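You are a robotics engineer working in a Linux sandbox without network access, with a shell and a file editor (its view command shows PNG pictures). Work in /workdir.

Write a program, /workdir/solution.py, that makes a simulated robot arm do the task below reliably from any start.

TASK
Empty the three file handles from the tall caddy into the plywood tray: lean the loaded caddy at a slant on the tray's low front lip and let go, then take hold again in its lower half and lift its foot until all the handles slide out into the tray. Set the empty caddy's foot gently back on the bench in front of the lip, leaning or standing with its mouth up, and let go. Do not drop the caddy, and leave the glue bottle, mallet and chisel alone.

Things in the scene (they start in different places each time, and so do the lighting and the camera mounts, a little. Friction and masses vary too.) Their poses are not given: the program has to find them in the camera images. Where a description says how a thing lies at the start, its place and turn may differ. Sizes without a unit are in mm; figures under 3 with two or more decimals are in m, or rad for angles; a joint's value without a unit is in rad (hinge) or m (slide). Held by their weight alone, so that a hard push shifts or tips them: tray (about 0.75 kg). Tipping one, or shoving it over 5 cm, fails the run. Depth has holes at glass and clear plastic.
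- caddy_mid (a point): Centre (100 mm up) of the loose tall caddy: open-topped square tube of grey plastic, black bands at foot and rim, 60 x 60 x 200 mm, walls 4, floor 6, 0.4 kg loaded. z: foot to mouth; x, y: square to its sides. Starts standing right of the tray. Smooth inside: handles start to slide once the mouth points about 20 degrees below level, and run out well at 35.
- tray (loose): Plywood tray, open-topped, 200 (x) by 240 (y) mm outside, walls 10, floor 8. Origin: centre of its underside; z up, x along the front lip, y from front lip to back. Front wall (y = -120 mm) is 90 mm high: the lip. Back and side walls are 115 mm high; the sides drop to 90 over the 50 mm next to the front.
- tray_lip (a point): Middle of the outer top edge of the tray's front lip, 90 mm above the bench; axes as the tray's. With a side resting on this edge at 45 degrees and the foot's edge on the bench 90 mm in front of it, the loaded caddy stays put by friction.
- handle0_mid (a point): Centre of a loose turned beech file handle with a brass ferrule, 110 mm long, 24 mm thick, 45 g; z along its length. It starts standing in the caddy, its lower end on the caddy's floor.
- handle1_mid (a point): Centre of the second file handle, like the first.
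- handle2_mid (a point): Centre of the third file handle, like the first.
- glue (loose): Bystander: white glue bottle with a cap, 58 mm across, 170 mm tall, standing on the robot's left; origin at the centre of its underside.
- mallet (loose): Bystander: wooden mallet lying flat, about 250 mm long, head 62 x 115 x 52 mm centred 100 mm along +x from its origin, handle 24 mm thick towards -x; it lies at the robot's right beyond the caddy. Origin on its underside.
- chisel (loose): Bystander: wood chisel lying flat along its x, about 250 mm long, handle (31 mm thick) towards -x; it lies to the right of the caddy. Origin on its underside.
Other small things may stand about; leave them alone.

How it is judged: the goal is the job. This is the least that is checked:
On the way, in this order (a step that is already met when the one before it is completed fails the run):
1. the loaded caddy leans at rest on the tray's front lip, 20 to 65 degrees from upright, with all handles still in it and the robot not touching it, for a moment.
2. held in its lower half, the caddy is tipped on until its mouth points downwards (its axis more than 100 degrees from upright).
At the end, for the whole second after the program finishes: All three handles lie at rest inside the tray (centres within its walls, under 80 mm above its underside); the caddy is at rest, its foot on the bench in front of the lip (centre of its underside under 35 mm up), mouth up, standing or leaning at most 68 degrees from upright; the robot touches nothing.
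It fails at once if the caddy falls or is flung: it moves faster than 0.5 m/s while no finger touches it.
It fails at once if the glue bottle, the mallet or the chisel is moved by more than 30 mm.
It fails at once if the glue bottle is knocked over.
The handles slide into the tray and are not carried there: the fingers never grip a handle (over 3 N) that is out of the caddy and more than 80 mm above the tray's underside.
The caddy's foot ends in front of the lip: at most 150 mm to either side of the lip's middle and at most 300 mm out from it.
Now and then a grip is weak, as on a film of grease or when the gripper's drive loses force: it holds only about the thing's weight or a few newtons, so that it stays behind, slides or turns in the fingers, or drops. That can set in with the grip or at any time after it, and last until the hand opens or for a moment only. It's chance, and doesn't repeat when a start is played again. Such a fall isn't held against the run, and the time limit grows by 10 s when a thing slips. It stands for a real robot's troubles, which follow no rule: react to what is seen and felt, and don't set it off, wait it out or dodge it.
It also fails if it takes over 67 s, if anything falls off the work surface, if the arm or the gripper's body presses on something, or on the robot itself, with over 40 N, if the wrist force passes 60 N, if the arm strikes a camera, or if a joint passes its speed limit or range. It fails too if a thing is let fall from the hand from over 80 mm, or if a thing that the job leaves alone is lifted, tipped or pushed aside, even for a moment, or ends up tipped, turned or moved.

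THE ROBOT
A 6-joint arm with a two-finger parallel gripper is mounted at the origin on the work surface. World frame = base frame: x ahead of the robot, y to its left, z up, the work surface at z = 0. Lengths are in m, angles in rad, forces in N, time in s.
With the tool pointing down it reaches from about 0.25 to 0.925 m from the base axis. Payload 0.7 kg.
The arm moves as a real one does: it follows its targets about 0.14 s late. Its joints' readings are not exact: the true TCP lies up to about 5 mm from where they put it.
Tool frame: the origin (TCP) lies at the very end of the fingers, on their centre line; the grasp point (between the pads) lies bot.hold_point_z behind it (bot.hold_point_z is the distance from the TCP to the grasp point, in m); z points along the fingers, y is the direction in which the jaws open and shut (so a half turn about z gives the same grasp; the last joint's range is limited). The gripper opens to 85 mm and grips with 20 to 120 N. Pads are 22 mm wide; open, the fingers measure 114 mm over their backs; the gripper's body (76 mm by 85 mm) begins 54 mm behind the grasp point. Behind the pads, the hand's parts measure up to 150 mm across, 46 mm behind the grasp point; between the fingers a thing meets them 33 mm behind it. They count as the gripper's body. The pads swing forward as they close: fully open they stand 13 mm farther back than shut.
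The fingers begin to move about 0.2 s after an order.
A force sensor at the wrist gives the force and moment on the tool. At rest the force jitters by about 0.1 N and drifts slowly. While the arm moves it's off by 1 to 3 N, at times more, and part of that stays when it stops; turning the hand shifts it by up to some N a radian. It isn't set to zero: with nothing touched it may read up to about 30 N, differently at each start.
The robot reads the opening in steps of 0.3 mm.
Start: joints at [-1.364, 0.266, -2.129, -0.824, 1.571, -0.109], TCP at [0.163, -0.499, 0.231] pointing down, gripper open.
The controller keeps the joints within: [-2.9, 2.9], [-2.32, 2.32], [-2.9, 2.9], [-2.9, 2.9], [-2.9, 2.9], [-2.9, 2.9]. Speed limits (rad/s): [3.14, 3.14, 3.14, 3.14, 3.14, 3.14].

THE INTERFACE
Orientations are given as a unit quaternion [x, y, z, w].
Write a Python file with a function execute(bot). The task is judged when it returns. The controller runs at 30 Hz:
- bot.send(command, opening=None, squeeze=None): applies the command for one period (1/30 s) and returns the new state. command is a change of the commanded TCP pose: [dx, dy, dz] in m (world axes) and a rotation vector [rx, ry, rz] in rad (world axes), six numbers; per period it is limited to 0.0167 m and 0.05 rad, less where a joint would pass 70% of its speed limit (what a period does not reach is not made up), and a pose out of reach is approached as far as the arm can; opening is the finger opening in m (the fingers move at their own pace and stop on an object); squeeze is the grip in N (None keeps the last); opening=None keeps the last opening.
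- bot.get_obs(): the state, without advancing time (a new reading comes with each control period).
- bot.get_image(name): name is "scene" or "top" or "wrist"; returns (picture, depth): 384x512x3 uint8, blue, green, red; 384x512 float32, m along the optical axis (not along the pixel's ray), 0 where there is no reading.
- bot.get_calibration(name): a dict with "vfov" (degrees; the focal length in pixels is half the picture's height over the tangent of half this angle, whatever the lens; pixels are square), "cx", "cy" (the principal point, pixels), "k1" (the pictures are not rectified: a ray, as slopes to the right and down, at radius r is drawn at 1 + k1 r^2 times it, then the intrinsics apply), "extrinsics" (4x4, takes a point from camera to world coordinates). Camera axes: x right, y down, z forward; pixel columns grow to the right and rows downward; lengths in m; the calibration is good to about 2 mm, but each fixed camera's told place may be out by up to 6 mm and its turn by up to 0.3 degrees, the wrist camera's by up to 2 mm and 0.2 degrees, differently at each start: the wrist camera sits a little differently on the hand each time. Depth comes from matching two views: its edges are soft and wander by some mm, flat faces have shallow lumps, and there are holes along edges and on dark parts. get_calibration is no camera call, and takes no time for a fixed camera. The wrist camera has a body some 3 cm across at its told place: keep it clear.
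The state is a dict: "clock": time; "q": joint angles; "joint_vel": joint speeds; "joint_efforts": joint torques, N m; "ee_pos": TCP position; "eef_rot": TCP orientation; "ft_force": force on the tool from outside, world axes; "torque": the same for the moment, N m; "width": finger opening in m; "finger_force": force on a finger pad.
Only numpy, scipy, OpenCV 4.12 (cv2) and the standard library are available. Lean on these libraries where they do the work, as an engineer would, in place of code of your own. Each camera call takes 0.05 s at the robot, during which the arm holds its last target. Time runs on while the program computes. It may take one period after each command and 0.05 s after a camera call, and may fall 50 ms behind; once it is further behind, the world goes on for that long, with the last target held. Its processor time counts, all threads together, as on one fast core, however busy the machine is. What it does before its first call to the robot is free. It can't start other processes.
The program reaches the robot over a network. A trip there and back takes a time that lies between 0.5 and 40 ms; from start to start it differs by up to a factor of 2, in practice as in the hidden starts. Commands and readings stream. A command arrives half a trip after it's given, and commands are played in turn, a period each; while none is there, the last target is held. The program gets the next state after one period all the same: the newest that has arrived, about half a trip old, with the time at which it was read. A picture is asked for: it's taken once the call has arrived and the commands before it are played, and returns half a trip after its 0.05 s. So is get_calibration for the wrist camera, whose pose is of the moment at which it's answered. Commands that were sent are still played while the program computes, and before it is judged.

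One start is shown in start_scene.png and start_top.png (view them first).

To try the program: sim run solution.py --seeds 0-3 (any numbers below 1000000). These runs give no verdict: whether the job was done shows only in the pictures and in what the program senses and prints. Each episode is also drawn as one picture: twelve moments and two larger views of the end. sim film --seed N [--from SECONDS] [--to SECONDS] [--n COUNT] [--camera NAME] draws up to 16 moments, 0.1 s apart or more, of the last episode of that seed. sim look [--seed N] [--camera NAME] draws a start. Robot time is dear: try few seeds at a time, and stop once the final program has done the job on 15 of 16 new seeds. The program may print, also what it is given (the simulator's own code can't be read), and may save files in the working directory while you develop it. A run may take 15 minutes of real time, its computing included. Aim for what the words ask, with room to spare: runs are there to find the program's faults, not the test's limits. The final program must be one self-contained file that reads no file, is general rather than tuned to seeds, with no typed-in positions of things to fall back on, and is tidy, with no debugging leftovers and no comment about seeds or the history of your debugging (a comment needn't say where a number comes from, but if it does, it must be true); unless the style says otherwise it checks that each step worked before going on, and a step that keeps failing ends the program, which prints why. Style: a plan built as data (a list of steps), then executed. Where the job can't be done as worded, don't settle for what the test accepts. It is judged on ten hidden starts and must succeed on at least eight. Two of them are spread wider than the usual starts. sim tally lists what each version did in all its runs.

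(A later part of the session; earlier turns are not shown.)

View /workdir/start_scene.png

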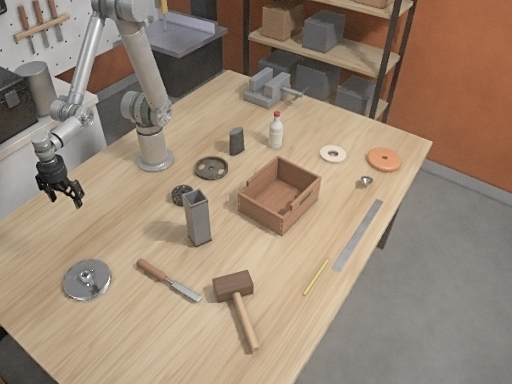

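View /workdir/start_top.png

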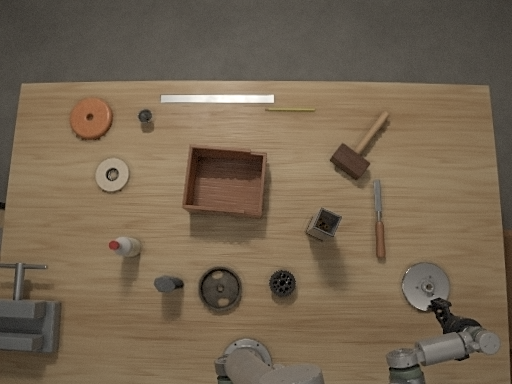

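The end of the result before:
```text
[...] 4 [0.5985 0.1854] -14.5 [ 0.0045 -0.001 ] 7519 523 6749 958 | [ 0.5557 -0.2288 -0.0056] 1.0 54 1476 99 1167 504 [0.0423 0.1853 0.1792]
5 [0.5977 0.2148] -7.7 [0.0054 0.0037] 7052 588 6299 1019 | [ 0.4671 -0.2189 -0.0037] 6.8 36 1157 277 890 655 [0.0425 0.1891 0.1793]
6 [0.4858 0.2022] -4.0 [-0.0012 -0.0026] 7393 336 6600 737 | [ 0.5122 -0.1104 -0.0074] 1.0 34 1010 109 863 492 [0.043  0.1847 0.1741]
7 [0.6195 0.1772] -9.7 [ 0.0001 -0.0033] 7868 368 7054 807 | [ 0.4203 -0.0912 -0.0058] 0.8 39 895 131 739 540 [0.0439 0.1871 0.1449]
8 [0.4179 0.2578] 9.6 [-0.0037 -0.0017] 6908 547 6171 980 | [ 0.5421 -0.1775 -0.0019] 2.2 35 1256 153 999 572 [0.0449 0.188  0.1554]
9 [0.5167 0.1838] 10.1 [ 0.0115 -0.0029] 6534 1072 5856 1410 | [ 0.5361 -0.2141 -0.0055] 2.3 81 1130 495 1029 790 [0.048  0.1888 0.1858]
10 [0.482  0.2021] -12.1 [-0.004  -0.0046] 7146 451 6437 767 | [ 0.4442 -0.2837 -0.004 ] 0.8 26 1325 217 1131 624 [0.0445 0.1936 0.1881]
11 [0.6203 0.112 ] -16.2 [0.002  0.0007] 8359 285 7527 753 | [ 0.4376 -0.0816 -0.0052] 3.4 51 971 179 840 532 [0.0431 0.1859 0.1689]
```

```bash
cd /workdir; cat > p_arm.py <<'E'


# ---------------------------------------------------------------- motion

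PERIOD = 1 / 30


def tool_pose(state):
    return pose(state["ee_pos"], Rotation.from_quat(state["eef_rot"]).as_rotvec())


class Arm:
    """Streams smooth paths of the tool to the robot."""

    def __init__(self, bot):
        self.bot = bot
        self.state = bot.get_obs()
        self.target = tool_pose(self.state)

    @property
    def tool(self):
        return tool_pose(self.state)

    def send(self, target, **grip):
        self.state = self.bot.send(np.concatenate(difference(self.target, target)), **grip)
        self.target = target

    def wait(self, seconds, **grip):
        for _ in range(round(seconds / PERIOD)):
            self.send(self.target, **grip)

    def follow(self, path, seconds):
        count = int(np.ceil(seconds / PERIOD))
        for t in np.arange(1, count + 1) / count:
            self.send(path(t * t * (3 - 2 * t)))

    def move(self, goal, speed=0.25, spin=0.8):
        start = self.target
        travel, rotation = difference(start, goal)
        seconds = max(np.linalg.norm(travel) / speed, np.linalg.norm(rotation) / spin, 0.3)
        self.follow(lambda t: pose(start[:3, 3] + t * travel, t * rotation) @ pose(-start[:3, 3]) @ start, seconds)
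E
cat > p_log.py <<'E'


import pickle as _pk, time as _tm, traceback as _tb
class _Log:
    def __init__(s,bot): s.b=bot; s.hold_point_z=bot.hold_point_z; s.steps=[]; s.ims=[]; s.marks=[]
    def get_obs(s): return s.b.get_obs()
    def send(s,c,opening=None,squeeze=None):
        o=s.b.send(c,opening=opening,squeeze=squeeze); s.steps.append((np.array(c),o)); return o
    def get_image(s,n):
        r=s.b.get_image(n); s.ims.append([n,r,None,len(s.steps)]); return r
    def get_calibration(s,n):
        c=s.b.get_calibration(n)
        if s.ims and s.ims[-1][0]==n and s.ims[-1][2] is None: s.ims[-1][2]=c
        return c
_execute=execute
def execute(bot):
    np.set_printoptions(precision=4,suppress=True,linewidth=200)
    L=_Log(bot); k=int(abs(bot.get_calibration('top')['extrinsics'][0][3])*1e7); print('log',k)
    try: _execute(L)
    except Exception: print(_tb.format_exc())
    finally: _pk.dump((L.steps,L.ims,L.marks),open(f'/workdir/data/log{k}.pkl','wb'))
E
cat > p_exp.py <<'E'

def execute(bot):
    R=np.radians
    arm=Arm(bot)
    cams=[Camera(bot,n,1) for n in('top','scene')]; wr=Camera(bot,'wrist',3)
    v=[c.levelled_view() for c in cams]
    tr=find_tray(v)
    c=find_caddy(select(v,lambda p:(p[:,2]>0.065)&~over_tray(tr,p,0.012)),v)
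    DOWN=turn(z=-np.pi/2)@turn(x=np.pi)
    def mark(n,img=True):
        arm.wait(0.4); bot.marks.append((n,len(bot.steps)))
        print(n,round(arm.state['clock'],2),*difference(arm.target,arm.tool),arm.state['ft_force'],arm.state['torque'],arm.state['width'],arm.state['finger_force'])
        if img: w=wr.view(); cams[1].view(); return w
    lip=tr@shift(y=-.12)
    arm.move(shift(z=.06)@arm.target)
    arm.move(lip@shift(0,-.04,.28)@DOWN)
    w=mark('tray'); print(tr[:3,3],heading(tr[:,0]),bench_plane(w.points))
    z=bench_plane(w.points)@[*lip[:2,3],1]
    tr=fit_tray(shift(z=z)@tr,[w]); print(tr[:3,3],heading(tr[:,0]),agreement(TRAY,tr,[w]))
    lip=tr@shift(y=-.12)
    yaw=heading(tr[:,0]); yaw+=wrap(4*(heading(c[:,0])-yaw))/4
    c=shift(*middle_of(c)[:2])@turn(z=yaw)
    arm.move(c@shift(0,-.06,.28)@DOWN)
    w=mark('caddy'); print(c[:3,3],yaw); z=bench_plane(w.points)@[*c[:2,3],1]
    sel=select([w],lambda p:(CADDY.distance(to_local(c,p))<.025)&(p[:,2]>.03))
    c6=fit(CADDY,c,sel); c=fit(CADDY,shift(z=z)@c,sel,ON_BENCH); print(c[:3,3],heading(c[:,0]),c6[:3,3],c6[:3,2],agreement(CADDY,c,[w]))
    G=shift(z=.182)@turn(x=R(10))@DOWN@shift(z=bot.hold_point_z)
    arm.move(shift(z=.06)@c@G); arm.move(c@G,.1); mark('at')
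    arm.wait(.8,opening=0,squeeze=70); mark('closed')
    arm.move(shift(z=.02)@c@G,.05); mark('lifted')
    lean=lambda th,h: lip@shift(0,-.09,h)@turn(x=-R(th))@shift(y=-.03)
    arm.move(lean(0,.02)@G,.15); mark('carried')
    arm.follow(lambda t:lean(44*t,.02-.012*t)@G,1.6); mark('tilted')
    f0=arm.state['ft_force']
    for i in range(60):
        arm.send(shift(z=-.0003)@arm.target)
        if arm.state['ft_force'][2]-f0[2]>2.5: break
    print('touch',i); mark('down')
    arm.wait(.6,opening=.085); mark('open')
    arm.move(arm.target@shift(z=-.06),.12)
    arm.move(shift(z=.08)@arm.target)
    arm.move(lip@shift(0,-.09,.24)@turn(x=R(10))@DOWN)
    w=mark('look'); c=lean(45,0); print(c[:3,3])
    sel=select([w],lambda p:(CADDY.distance(to_local(c,p))<.02)&(p[:,2]>.01)&(TRAY.distance(to_local(tr,p))>.008))
    c=fit(CADDY,c,sel); print(c[:3,3],np.degrees(tilt_of(c)),agreement(CADDY,c,[w]))
    G=shift(0,-.012,.058)@turn(x=R(80))@DOWN@shift(z=bot.hold_point_z)
    arm.move(c@G@shift(z=-.07)); arm.move(c@G,.1); mark('at2')
    arm.wait(.8,opening=0,squeeze=70); mark('closed2')
    def tip(th):
        s=np.interp(th,[45,90],[.127,.160]); gap=np.interp(th,[45,55],[0,.005])
        pv=.01 if th>90 else 0
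        return lip@shift(0,pv,.09+gap)@turn(x=-R(th))@shift(0,-.03,-s-pv)
    G=np.linalg.inv(tip(45))@arm.target
    arm.follow(lambda t:tip(45+45*t)@G,1.6); mark('level')
    arm.follow(lambda t:tip(90+40*t)@G,2); arm.wait(.6); mark('poured')
    arm.move(shift(z=.025)@arm.target,.05);mark('up')
    arm.move(tip(130)@G,.05)
    arm.follow(lambda t:tip(130-85*t)@G,2.5); mark('back')
    arm.wait(.6,opening=.085)
    arm.move(arm.target@shift(z=-.08),.12)
    arm.move(lip@shift(0,-.09,.27)@DOWN)
    arm.move(lip@shift(0,.17,.22)@turn(x=-R(42))@DOWN);mark('peek'); cams[0].view()
E
cat p_geom.py p_arm.py p_exp.py p_log.py > exp.py; sim run exp.py --seeds 0
```

```text
seed 0: ran (35.34 s, 0.55 s of it while the program computed)
  peaks (forces smoothed over 0.04 s; joint_speed as a share of its limit): {'wrist_N': 43.51, 'joint_speed': 0.4}
  printed:
    log 3356939
    tray 3.51 [-0.0006 -0.0006  0.0006] [-0.001   0.0009 -0.0007] [  8.3732   7.0065 -15.1688] [ 0.3235 -0.1449  0.1082] 0.08532 0.0
    [0.5032 0.126  0.    ] -0.28594818866024385 [0.0085 0.0068 0.0006]
    [0.5062 0.1247 0.0047] -0.2870227822535235 (np.int64(3857), np.int64(20))
    caddy 4.67 [0.0005 0.0015 0.0009] [-0.0019 -0.0016  0.002 ] [  6.1078   8.4661 -15.1756] [ 0.3264 -0.0787  0.0833] 0.08532 0.0
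    [ 0.5472 -0.0846  0.    ] 0.0862204840356472
    [ 0.543  -0.0847  0.005 ] 0.07876386843327769 [ 0.5437 -0.0835  0.0045] [-0.004  -0.0076  1.    ] (np.int64(1233), np.int64(27))
    at 6.14 [ 0.0004 -0.0007  0.0012] [-0.0018 -0.0011 -0.0002] [  6.3133   8.6125 -13.9357] [ 0.1333 -0.0959  0.0599] 0.08532 0.0
    closed 7.48 [ 0.0006 -0.0004  0.0008] [-0.0017 -0.0022 -0.0002] [  6.8557   8.1627 -12.6872] [ 0.0481 -0.14    0.0476] 0.059092 77.17649102210999
    lifted 8.43 [-0.0004 -0.     -0.0002] [-0.0005  0.0014 -0.0001] [  6.1692   8.3797 -17.2946] [ 0.0103 -0.1175  0.0469] 0.059092 76.49195551872253
    carried 9.69 [0.0007 0.0001 0.0007] [-0.0016  0.0003  0.0018] [  8.6831   6.7626 -17.3987] [ 0.0026 -0.0976  0.0595] 0.059092 76.4883542060852
    tilted 11.82 [-0.0001 -0.0006  0.0008] [-0.0006 -0.0006 -0.001 ] [  8.1906   5.3204 -22.0091] [ 1.5362 -0.4482  0.2126] 0.059092 76.47854447364807
    touch 36
    down 13.59 [ 0.0007 -0.0004  0.0013] [-0.0021 -0.0017  0.0003] [  7.4395   8.0028 -13.4349] [ 0.665   0.3743 -0.0917] 0.059092 77.69476890563965
    open 14.72 [ 0.0001 -0.0003  0.0004] [-0.0014  0.0004 -0.0001] [  8.0269   5.3226 -18.5422] [ 0.9338 -0.2587  0.198 ] 0.085004 0.0
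    look 17.07 [0.0004 0.001  0.0001] [-0.0011  0.0021  0.0025] [  8.7019   6.7536 -13.6867] [ 0.131  -0.1243  0.0554] 0.085004 0.0
    [ 0.4407 -0.0971  0.0259]
    [ 0.4403 -0.0993  0.0242] 44.80078504651972 (np.int64(1999), np.int64(82))
    at2 18.88 [ 0.0004 -0.0014  0.0015] [-0.0024 -0.0018 -0.0012] [  8.5323   6.1256 -11.1093] [-0.3317  0.0057 -0.0402] 0.085004 0.0
    closed2 20.22 [ 0.0005 -0.0005  0.0009] [-0.0018 -0.0017 -0.0002] [ 8.6371  3.3197 -5.65  ] [-0.2523 -0.2157 -0.0627] 0.059092 73.9812183380127
    level 22.35 [-0.0008 -0.0002 -0.0004] [ 0.      0.0029 -0.0004] [  8.6248   6.919  -19.7386] [ 0.5885 -0.2485  0.1452] 0.058775999999999995 79.9013900756836
    poured 25.48 [ 0.0001 -0.0003  0.0005] [-0.0012  0.0004 -0.0002] [  7.7653   4.0943 -21.964 ] [ 1.4302 -0.3552  0.2435] 0.058775999999999995 81.10318064689636
    up 26.52 [-0.     -0.0003  0.0003] [-0.0013  0.001  -0.0002] [  7.6614   3.9657 -22.1616] [ 1.4581 -0.3601  0.2339] 0.058775999999999995 81.09040975570679
    back 30.06 [0.0017 0.0003 0.005 ] [-0.0099 -0.0132  0.0019] [-6.0789 -3.6463 27.7238] [1.4188 1.6013 1.0527] 0.058775999999999995 87.23770022392273
    peek 33.73 [ 0.0003 -0.0018  0.0016] [ 0.0001 -0.0009 -0.0025] [  7.9738   4.8783 -19.2712] [ 1.0424 -0.2754  0.2307] 0.085004 0.0
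seed 0 drawn, picture: /workdir/pics/film_13_0.png
1 run
```

View /workdir/pics/film_13_0.png

```bash
cd /workdir; cat > show.py <<'E'
import pickle,sys,numpy as np,cv2
steps,ims,marks=pickle.load(open(f'data/log{sys.argv[1]}.pkl','rb'))
for name in ['wrist','scene']:
    t=[]
    for n,(im,d),c,i in ims:
        if n!=name: continue
        if n=='wrist':
            z=cv2.applyColorMap(np.clip(d/.45*255,0,255).astype('u1'),cv2.COLORMAP_TURBO);z[d==0]=0
            x=cv2.resize(np.hstack([im,z]),None,fx=.55,fy=.55)
        else: x=cv2.resize(im[60:280,130:380],None,fx=1.6,fy=1.6)
        cv2.putText(x,'%.1f'%(steps[i-1][1]['clock'] if i else 0),(5,20),0,.6,(0,0,255),2);t.append(x)
    k=3 if name=='wrist' else 4
    while len(t)%k:t.append(t[0]*0)
    cv2.imwrite(f'pics/{name}.png',np.vstack([np.hstack(t[i:i+k]) for i in range(0,len(t),k)]))
E
python3 show.py 3356939; cat > dump.py <<'E'
import pickle,sys,numpy as np
np.set_printoptions(precision=2,suppress=True,linewidth=200,floatmode='fixed',sign=' ')
steps,ims,marks=pickle.load(open(f'data/log{sys.argv[1]}.pkl','rb'))
a,b,n=float(sys.argv[2]),float(sys.argv[3]),int(sys.argv[4])
for c,o in steps[::n]:
    if a<=o['clock']<=b: print('%.2f'%o['clock'],o['ee_pos']*1000,o['ft_force'],o['torque'],'%.1f %.0f'%(o['width']*1000,o['finger_force']),o['q'] if len(sys.argv)>5 else '')
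E
python3 dump.py 3356939 6 15 3; python3 dump.py 3356939 18.5 31 4
```

View /workdir/pics/wrist.png

View /workdir/pics/scene.png

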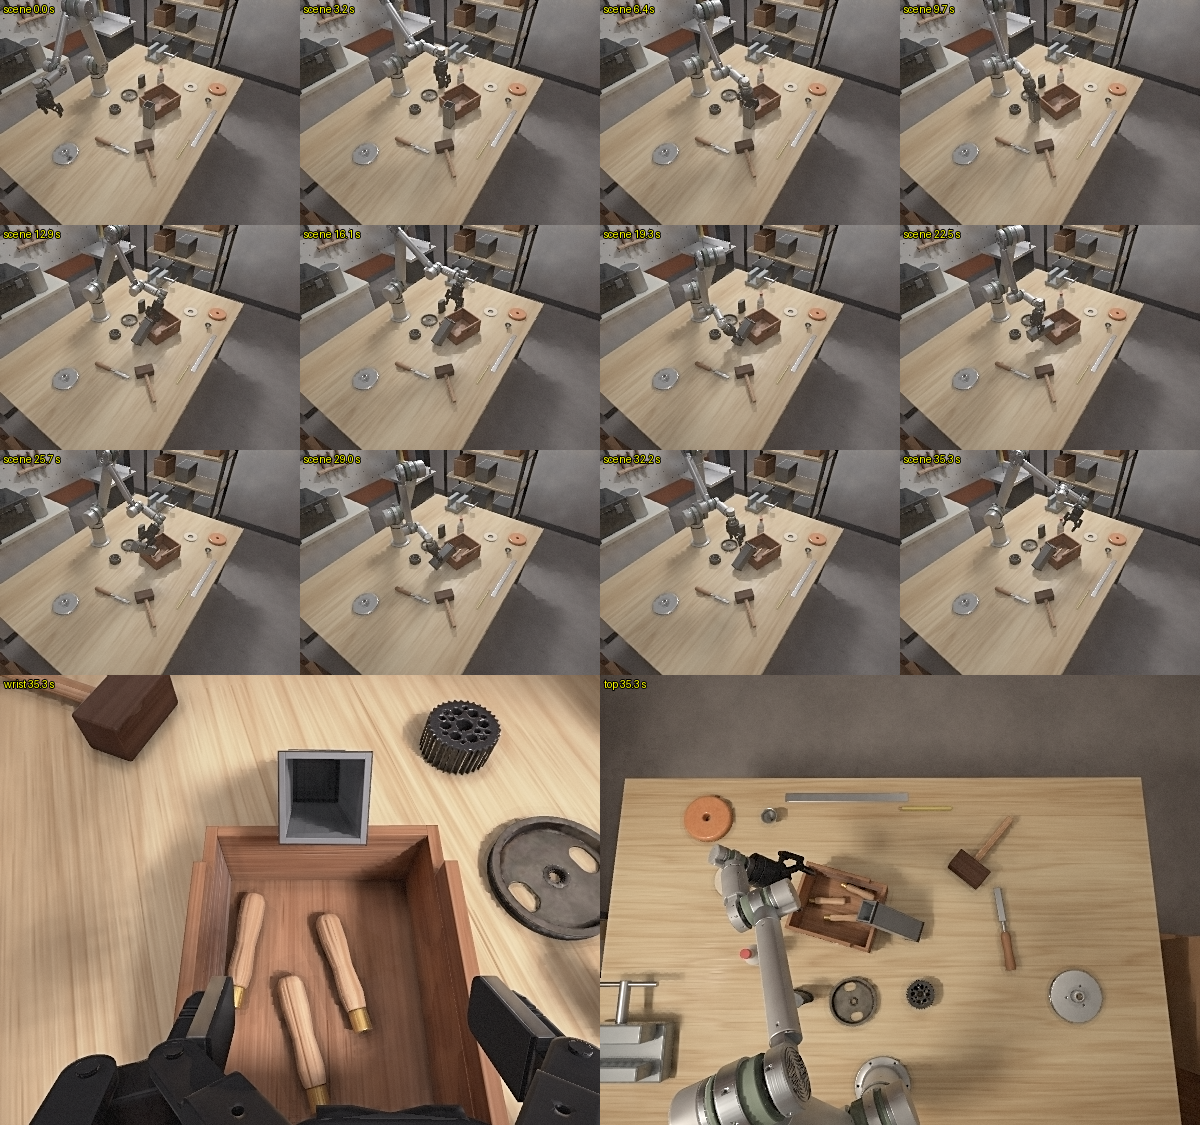

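```text
6.08 [543.15 -82.31 169.81] [  6.34   8.65 -13.82] [ 0.13 -0.11  0.05] 85.3 0 
6.32 [542.96 -81.82 169.62] [  6.41   8.51 -13.96] [ 0.13 -0.11  0.05] 85.3 0 
6.42 [542.91 -81.77 169.42] [  6.31   8.59 -14.01] [ 0.13 -0.10  0.04] 85.3 0 
6.52 [542.81 -81.74 169.11] [  6.30   8.56 -14.14] [ 0.14 -0.11  0.06] 83.1 0 
6.62 [542.81 -81.73 169.05] [  6.34   8.66 -13.87] [ 0.13 -0.10  0.05] 69.8 0 
6.72 [543.35 -81.79 169.38] [ 7.66  9.59 -5.49] [ 0.28  0.12  0.06] 59.1 78 
6.82 [543.34 -81.80 169.41] [  6.81   8.23 -12.82] [ 0.05 -0.15  0.04] 59.1 77 
6.92 [543.34 -81.81 169.41] [  6.71   8.04 -12.64] [ 0.04 -0.16  0.02] 59.1 77 
7.02 [543.33 -81.81 169.40] [  6.73   8.11 -12.66] [ 0.04 -0.14  0.05] 59.1 77 
7.12 [543.34 -81.81 169.40] [  6.73   8.10 -12.64] [ 0.05 -0.14  0.05] 59.1 77 
7.22 [543.34 -81.81 169.40] [  6.73   8.10 -12.67] [ 0.04 -0.14  0.04] 59.1 77 
7.32 [543.34 -81.81 169.41] [  6.79   8.07 -12.69] [ 0.03 -0.15  0.04] 59.1 77 
7.42 [543.34 -81.80 169.41] [  6.70   8.07 -12.75] [ 0.03 -0.14  0.04] 59.1 77 
7.66 [543.33 -81.81 169.40] [  6.83   8.13 -12.68] [ 0.02 -0.16  0.04] 59.1 77 
7.76 [543.34 -81.81 169.40] [  6.87   8.13 -12.62] [ 0.04 -0.15  0.03] 59.1 77 
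7.86 [541.81 -81.29 169.49] [  8.61   8.15 -12.86] [-0.04 -0.85 -0.01] 59.1 77 
7.96 [538.27 -80.15 172.25] [  5.24   8.65 -18.69] [-0.03  0.01  0.08] 59.1 76 
8.06 [540.42 -80.84 180.94] [  6.63   8.87 -17.23] [ 0.06 -0.19  0.05] 59.1 76 
8.16 [541.93 -81.34 186.58] [  6.27   8.34 -16.86] [-0.01 -0.15  0.05] 59.1 76 
8.26 [542.09 -81.39 187.97] [  6.37   8.39 -17.24] [ 0.03 -0.12  0.04] 59.1 76 
8.36 [542.22 -81.44 188.26] [  6.16   8.21 -17.31] [ 0.01 -0.13  0.06] 59.1 76 
8.59 [542.60 -81.56 188.78] [  6.27   8.47 -17.42] [ 0.03 -0.12  0.06] 59.1 76 
8.69 [542.67 -81.59 189.38] [  6.15   8.39 -17.99] [ 0.01 -0.10  0.04] 59.1 77 
8.79 [538.90 -81.26 190.61] [  8.58   8.96 -17.08] [ 0.08 -0.31  0.03] 59.1 77 
8.89 [525.57 -83.16 189.93] [  7.11   7.94 -17.66] [ 0.08 -0.19  0.04] 59.1 76 
8.99 [507.91 -86.92 189.89] [  7.32   7.34 -16.48] [ 0.03 -0.17  0.05] 59.1 76 
9.09 [487.94 -91.27 189.95] [  6.98   7.01 -16.87] [ 0.03 -0.10  0.06] 59.1 76 
9.19 [468.62 -95.38 189.99] [  7.85   6.45 -17.56] [-0.00 -0.04  0.05] 59.1 76 
9.29 [453.12 -98.59 190.02] [  7.88   6.82 -17.88] [-0.01  0.00  0.07] 59.1 76 
9.39 [ 444.40 -100.45  190.06] [  7.23   6.87 -17.14] [ 0.03  0.00  0.08] 59.1 76 
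9.49 [ 441.41 -101.48  189.72] [  8.30   6.87 -17.39] [ 0.02 -0.08  0.07] 59.1 76 
9.59 [ 440.37 -102.00  189.22] [  8.76   6.83 -17.27] [ 0.03 -0.09  0.06] 59.1 76 
9.69 [ 439.87 -102.29  188.96] [  8.68   6.76 -17.40] [ 0.00 -0.10  0.06] 59.1 76 
9.93 [ 439.41 -102.59  188.72] [  8.75   6.76 -17.33] [ 0.03 -0.10  0.08] 59.1 76 
10.03 [ 439.24 -103.43  188.75] [  8.14   6.30 -17.98] [-0.10 -0.05  0.06] 59.1 76 
10.12 [ 439.85 -101.60  188.89] [  8.75   6.67 -17.91] [ 0.01 -0.10  0.07] 59.1 76 
10.22 [441.41 -95.98 189.24] [  7.89   6.96 -17.68] [ 0.12 -0.14  0.09] 59.1 76 
10.32 [443.02 -88.52 189.64] [  9.02   6.45 -18.08] [ 0.20 -0.17  0.09] 59.1 76 
10.43 [444.15 -79.42 189.61] [  8.97   6.67 -17.79] [ 0.31 -0.22  0.11] 59.1 76 
10.53 [445.90 -69.36 188.07] [  8.22   6.33 -18.47] [ 0.46 -0.16  0.11] 59.1 76 
10.62 [450.12 -59.09 186.94] [  9.42   5.92 -18.70] [ 0.56 -0.30  0.13] 59.1 76 
10.72 [453.43 -48.08 184.06] [  9.06   6.22 -19.30] [ 0.75 -0.28  0.14] 59.1 76 
10.82 [456.68 -37.05 180.27] [  8.29   5.54 -20.21] [ 0.89 -0.31  0.15] 59.1 76 
10.93 [459.90 -26.40 175.82] [  8.73   5.54 -20.84] [ 1.04 -0.34  0.16] 59.1 76 
11.03 [462.88 -16.50 170.89] [  8.67   5.55 -20.47] [ 1.15 -0.37  0.17] 59.1 76 
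11.12 [465.55  -7.66 165.79] [  7.94   5.77 -21.17] [ 1.28 -0.39  0.18] 59.1 76 
11.22 [467.83  -0.15 160.91] [  8.34   6.21 -21.66] [ 1.39 -0.41  0.19] 59.1 76 
11.32 [ 469.62    5.76  156.69] [  7.61   5.46 -22.09] [ 1.47 -0.43  0.19] 59.1 76 
11.43 [ 471.04    9.82  153.44] [  8.31   5.04 -23.02] [ 1.50 -0.44  0.20] 59.1 76 
11.53 [ 472.35   12.16  151.27] [  8.17   5.63 -22.52] [ 1.54 -0.44  0.21] 59.1 76 
11.62 [ 472.93   12.87  150.31] [  8.04   5.40 -21.94] [ 1.54 -0.44  0.21] 59.1 76 
11.72 [ 473.20   13.04  149.96] [  8.26   5.28 -21.95] [ 1.53 -0.45  0.21] 59.1 76 
11.82 [ 473.34   13.15  149.77] [  8.19   5.32 -22.01] [ 1.54 -0.45  0.21] 59.1 76 
12.06 [ 473.45   13.38  149.45] [  8.37   5.43 -22.17] [ 1.54 -0.46  0.22] 59.1 76 
12.16 [ 473.31   13.42  148.81] [  8.32   5.44 -22.26] [ 1.53 -0.45  0.20] 59.1 76 
12.26 [ 473.20   13.43  147.88] [  7.92   5.64 -22.31] [ 1.54 -0.42  0.18] 59.1 77 
12.36 [ 473.96   13.55  147.34] [  8.18   5.66 -22.13] [ 1.54 -0.45  0.20] 59.1 77 
12.46 [ 474.55   13.65  146.75] [  7.89   5.58 -22.04] [ 1.53 -0.42  0.20] 59.1 77 
12.56 [ 475.10   13.73  146.13] [  8.21   5.65 -22.10] [ 1.54 -0.44  0.20] 59.1 77 
12.66 [ 475.31   13.76  145.36] [  8.51   5.41 -21.86] [ 1.52 -0.47  0.23] 59.1 77 
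12.76 [ 474.53   13.65  144.04] [  8.07   5.51 -21.96] [ 1.54 -0.43  0.19] 59.1 77 
12.86 [ 474.09   13.58  142.90] [  8.20   5.40 -22.14] [ 1.54 -0.44  0.19] 59.1 77 
12.96 [ 473.87   13.55  141.88] [  8.35   5.21 -21.86] [ 1.54 -0.45  0.21] 59.1 77 
13.06 [ 473.73   13.53  140.91] [  8.37   5.32 -21.99] [ 1.53 -0.45  0.21] 59.1 77 
13.16 [ 473.70   13.45  140.04] [  8.26   5.61 -20.82] [ 1.40 -0.32  0.17] 59.1 77 
13.26 [ 473.97   13.39  139.49] [  7.58   6.89 -17.16] [ 1.03  0.11 -0.04] 59.1 77 
13.36 [ 474.13   13.39  139.22] [  7.18   7.56 -14.80] [ 0.80  0.37 -0.13] 59.1 77 
13.46 [ 474.16   13.38  139.14] [  7.06   8.16 -13.64] [ 0.75  0.45 -0.16] 59.1 78 
13.56 [ 474.17   13.37  139.10] [  7.38   7.72 -13.74] [ 0.65  0.34 -0.09] 59.1 78 
13.79 [ 474.18   13.39  139.07] [  7.30   8.19 -13.10] [ 0.66  0.42 -0.11] 59.1 78 
13.89 [ 474.18   13.38  139.07] [  7.40   8.23 -13.13] [ 0.64  0.42 -0.14] 59.1 78 
13.99 [ 473.85   13.32  138.73] [  7.76   5.30 -18.29] [ 0.93 -0.27  0.19] 66.0 0 
14.09 [ 473.58   13.28  138.37] [  7.97   5.44 -18.56] [ 0.93 -0.26  0.19] 79.6 0 
14.19 [ 473.58   13.29  138.32] [  8.03   5.41 -18.51] [ 0.93 -0.26  0.21] 85.0 0 
14.29 [ 473.57   13.28  138.32] [  8.05   5.53 -18.56] [ 0.93 -0.26  0.20] 85.0 0 
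14.39 [ 473.56   13.33  138.29] [  8.05   5.45 -18.54] [ 0.93 -0.26  0.20] 85.0 0 
14.49 [ 473.54   13.39  138.26] [  8.06   5.40 -18.49] [ 0.92 -0.26  0.21] 85.0 0 
14.59 [ 473.53   13.42  138.24] [  8.05   5.41 -18.60] [ 0.93 -0.28  0.20] 85.0 0 
14.69 [ 473.52   13.45  138.22] [  8.03   5.35 -18.54] [ 0.93 -0.26  0.21] 85.0 0 
14.93 [ 473.51   13.48  138.21] [  8.07   5.32 -18.57] [ 0.94 -0.27  0.20] 85.0 0 
18.51 [453.06 -65.70  66.19] [  8.48   6.37 -11.48] [-0.32  0.01 -0.03] 85.0 0 
18.64 [453.67 -61.96  61.34] [  8.29   6.40 -11.29] [-0.33  0.01 -0.03] 85.0 0 
18.77 [454.01 -60.38  60.41] [  8.49   6.09 -10.97] [-0.32 -0.00 -0.02] 85.0 0 
19.05 [453.86 -58.89  59.46] [  8.77   5.80 -11.06] [-0.34 -0.01 -0.04] 85.0 0 
19.18 [453.78 -58.66  59.23] [  8.56   5.93 -10.95] [-0.33 -0.00 -0.03] 85.0 0 
19.32 [453.74 -58.57  59.13] [  8.66   6.01 -11.10] [-0.34  0.01 -0.05] 73.9 0 
19.45 [454.17 -58.71  59.48] [ 8.01  4.33 -6.62] [-0.18 -0.13 -0.00] 59.1 74 
19.58 [454.19 -58.71  59.50] [ 8.14  3.80 -6.29] [-0.23 -0.10 -0.01] 59.1 74 
19.72 [454.19 -58.71  59.50] [ 8.08  3.81 -6.17] [-0.24 -0.11 -0.01] 59.1 74 
19.85 [454.19 -58.72  59.50] [ 8.07  3.80 -6.28] [-0.22 -0.11 -0.01] 59.1 74 
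19.98 [454.19 -58.71  59.50] [ 8.05  3.75 -6.28] [-0.22 -0.11 -0.01] 59.1 74 
20.12 [454.18 -58.71  59.49] [ 8.56  3.35 -5.63] [-0.26 -0.23 -0.07] 59.1 74 
20.38 [454.18 -58.70  59.49] [ 8.66  3.36 -5.65] [-0.26 -0.23 -0.06] 59.1 74 
20.52 [454.18 -58.72  59.45] [ 9.38  3.03 -2.98] [-0.03 -0.55 -0.10] 59.1 74 
20.65 [453.47 -59.45  59.20] [10.03  5.03 -3.60] [ 0.66 -0.63 -0.21] 59.1 73 
20.78 [450.75 -62.36  60.50] [ 7.80  3.16 -9.97] [-0.19 -0.22 -0.15] 59.1 74 
20.92 [448.53 -65.98  64.73] [  8.27   5.63 -15.14] [-0.44 -0.05 -0.03] 59.1 75 
21.05 [446.58 -70.45  69.94] [  8.23   6.57 -16.10] [-0.42 -0.01  0.01] 59.1 75 
21.18 [445.20 -75.62  76.35] [  8.89   6.54 -16.54] [-0.27 -0.06  0.03] 59.1 75 
21.32 [442.40 -79.97  83.18] [  8.57   7.24 -17.34] [-0.09 -0.11  0.04] 59.1 75 
21.45 [439.45 -83.69  90.38] [  8.40   6.80 -17.98] [ 0.08 -0.15  0.06] 59.1 75 
21.58 [438.82 -87.33  98.71] [  8.23   7.24 -16.60] [ 0.27 -0.20  0.11] 59.7 18 
21.72 [438.25 -89.85 106.34] [  8.73   6.86 -18.18] [ 0.41 -0.28  0.10] 58.8 80 
21.85 [437.70 -91.39 112.40] [  9.36   6.80 -18.55] [ 0.49 -0.26  0.12] 58.8 80 
21.98 [438.09 -92.47 116.96] [  8.15   6.83 -19.67] [ 0.56 -0.23  0.11] 58.8 80 
22.12 [440.51 -93.78 120.98] [  8.97   6.52 -19.61] [ 0.58 -0.28  0.11] 58.8 80 
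22.25 [441.64 -94.54 122.76] [  8.41   6.64 -19.66] [ 0.57 -0.26  0.14] 58.8 80 
22.52 [442.59 -94.92 124.00] [  8.66   6.97 -19.60] [ 0.58 -0.24  0.14] 58.8 80 
22.65 [442.72 -95.00 124.38] [  8.49   6.53 -19.78] [ 0.59 -0.24  0.12] 58.8 80 
22.78 [442.80 -94.79 125.90] [  8.61   6.40 -20.17] [ 0.59 -0.25  0.13] 58.8 80 
22.92 [443.10 -94.01 129.22] [  8.44   6.53 -19.59] [ 0.64 -0.27  0.15] 58.8 80 
23.05 [443.53 -92.64 133.99] [  8.01   6.02 -19.72] [ 0.72 -0.28  0.15] 58.8 80 
23.18 [444.07 -90.74 139.84] [  7.86   6.50 -21.00] [ 0.81 -0.29  0.14] 58.8 80 
23.32 [444.77 -88.21 146.49] [  8.56   6.10 -21.00] [ 0.92 -0.32  0.17] 58.8 80 
23.45 [445.68 -85.02 153.61] [  8.04   5.99 -21.04] [ 1.01 -0.32  0.19] 58.8 80 
23.58 [446.78 -81.20 160.85] [  9.04   5.81 -21.49] [ 1.12 -0.36  0.18] 58.8 80 
23.72 [448.03 -76.85 167.91] [  7.89   5.42 -21.36] [ 1.20 -0.34  0.21] 58.8 80 
23.85 [449.40 -72.18 174.51] [  8.55   5.46 -22.00] [ 1.31 -0.35  0.21] 58.8 80 
23.98 [450.81 -67.43 180.42] [  8.39   4.52 -22.28] [ 1.37 -0.38  0.22] 58.8 80 
24.12 [452.19 -62.89 185.48] [  8.15   4.83 -22.72] [ 1.39 -0.37  0.23] 58.8 80 
24.25 [453.48 -58.88 190.03] [  8.41   4.42 -22.62] [ 1.39 -0.36  0.22] 58.8 80 
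24.38 [454.77 -55.67 193.95] [  7.71   4.23 -21.76] [ 1.40 -0.35  0.25] 58.8 81 
24.52 [455.58 -53.70 196.51] [  7.71   4.04 -21.73] [ 1.44 -0.35  0.23] 58.8 81 
24.65 [455.64 -53.32 197.00] [  7.68   4.31 -21.70] [ 1.43 -0.35  0.24] 58.8 81 
24.78 [455.33 -53.48 195.90] [  7.48   4.22 -21.90] [ 1.43 -0.36  0.24] 58.8 81 
24.92 [455.23 -53.53 195.19] [  7.73   4.11 -21.97] [ 1.44 -0.36  0.23] 58.8 81 
25.05 [455.20 -53.54 194.89] [  7.84   4.00 -21.99] [ 1.42 -0.36  0.23] 58.8 81 
25.18 [455.20 -53.54 194.78] [  7.76   4.01 -22.00] [ 1.44 -0.35  0.23] 58.8 81 
25.32 [455.20 -53.54 194.74] [  7.81   4.05 -22.00] [ 1.43 -0.37  0.23] 58.8 81 
25.45 [455.20 -53.54 194.73] [  7.82   4.05 -21.99] [ 1.44 -0.37  0.23] 58.8 81 
25.72 [455.13 -53.55 194.70] [  7.53   4.16 -21.90] [ 1.43 -0.36  0.22] 58.8 81 
25.85 [454.63 -53.59 195.26] [  7.78   3.85 -22.65] [ 1.49 -0.39  0.22] 58.8 81 
25.98 [454.83 -53.58 203.22] [  7.52   4.20 -21.83] [ 1.45 -0.38  0.25] 58.8 81 
26.12 [455.38 -53.53 213.63] [  8.21   3.54 -21.52] [ 1.41 -0.36  0.24] 58.8 81 
26.25 [455.47 -53.52 218.92] [  7.82   3.86 -21.64] [ 1.42 -0.35  0.24] 58.8 81 
26.38 [455.15 -53.55 219.49] [  7.66   3.78 -22.25] [ 1.43 -0.36  0.21] 58.8 81 
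26.52 [455.11 -53.54 219.48] [  7.66   3.97 -22.16] [ 1.46 -0.36  0.23] 58.8 81 
26.79 [455.14 -53.55 219.51] [  7.65   3.90 -22.27] [ 1.43 -0.36  0.22] 58.8 81 
26.93 [457.73 -53.34 219.34] [  8.16   4.33 -20.92] [ 1.37 -0.36  0.28] 58.8 81 
27.06 [457.11 -53.40 209.70] [  8.07   3.87 -21.86] [ 1.44 -0.35  0.24] 58.8 81 
27.19 [455.76 -53.53 199.41] [  7.44   4.08 -21.84] [ 1.46 -0.35  0.23] 58.8 81 
27.32 [455.59 -53.47 195.45] [  8.33   4.01 -22.19] [ 1.41 -0.38  0.27] 58.8 81 
27.46 [455.44 -52.62 193.16] [  7.84   4.66 -21.53] [ 1.44 -0.35  0.23] 58.8 81 
27.59 [454.33 -55.54 189.01] [  7.85   5.19 -21.48] [ 1.39 -0.36  0.23] 58.8 81 
27.73 [452.79 -60.31 183.49] [  7.68   4.94 -21.74] [ 1.32 -0.36  0.22] 58.8 81 
27.86 [451.11 -66.12 177.39] [  8.04   5.02 -21.08] [ 1.25 -0.34  0.22] 58.8 81 
27.99 [449.58 -72.44 170.48] [  8.42   5.66 -20.39] [ 1.11 -0.32  0.20] 58.8 81 
28.12 [447.73 -78.70 160.48] [  8.44   6.43 -19.67] [ 0.99 -0.31  0.20] 58.8 81 
28.26 [446.07 -84.38 148.79] [  7.50   6.10 -19.50] [ 0.85 -0.30  0.17] 58.8 81 
28.39 [444.73 -89.05 135.88] [  8.79   6.39 -18.57] [ 0.67 -0.27  0.16] 58.8 81 
28.52 [444.08 -90.89 122.50] [  8.16   5.89 -18.36] [ 0.49 -0.22  0.13] 58.8 81 
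28.66 [444.71 -88.73 110.25] [  8.76   6.59 -16.78] [ 0.33 -0.18  0.12] 58.8 81 
28.79 [445.85 -84.81  99.28] [  8.32   6.36 -16.48] [ 0.15 -0.13  0.07] 58.8 81 
28.93 [447.21 -80.05  89.76] [  9.04   6.87 -15.81] [-0.00 -0.12  0.04] 58.8 81 
29.06 [448.67 -74.90  81.87] [  8.79   7.02 -14.72] [-0.15 -0.05  0.04] 58.8 81 
29.19 [450.15 -69.81  75.58] [  8.68   6.06 -14.39] [-0.29 -0.03  0.01] 58.8 81 
29.32 [451.28 -65.16  69.84] [  8.22   3.25 -11.34] [-0.51 -0.02 -0.08] 58.8 81 
29.46 [452.12 -61.56  65.17] [  7.83   2.75 -11.02] [-0.60 -0.06 -0.16] 58.8 82 
29.59 [453.60 -59.24  63.59] [-3.03 -2.61 20.77] [ 0.74  1.17  0.74] 58.8 86 
29.73 [454.79 -58.29  63.53] [ 0.58 -1.53 18.12] [ 0.86  0.32  0.33] 58.8 86 
29.86 [455.31 -57.98  63.54] [-4.97 -3.41 27.75] [ 1.52  1.39  0.97] 58.8 87 
29.99 [455.33 -57.96  63.54] [-5.96 -3.56 27.59] [ 1.43  1.57  1.05] 58.8 87 
30.27 [455.33 -57.96  63.54] [-6.20 -3.71 27.73] [ 1.44  1.63  1.07] 58.8 87 
30.40 [455.33 -57.95  63.54] [-6.23 -3.70 27.74] [ 1.43  1.62  1.07] 58.8 87 
30.53 [452.81 -56.47  59.98] [  8.35   6.06 -10.83] [-0.34  0.01 -0.02] 74.9 0 
30.67 [452.63 -56.37  59.04] [  8.51   6.11 -10.84] [-0.32 -0.01 -0.03] 85.0 0 
30.80 [453.28 -56.79  58.99] [  8.51   6.29 -10.85] [-0.31 -0.01 -0.03] 85.0 0 
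30.93 [452.89 -57.71  58.51] [  8.63   6.26 -10.62] [-0.32 -0.02 -0.04] 85.0 0
```

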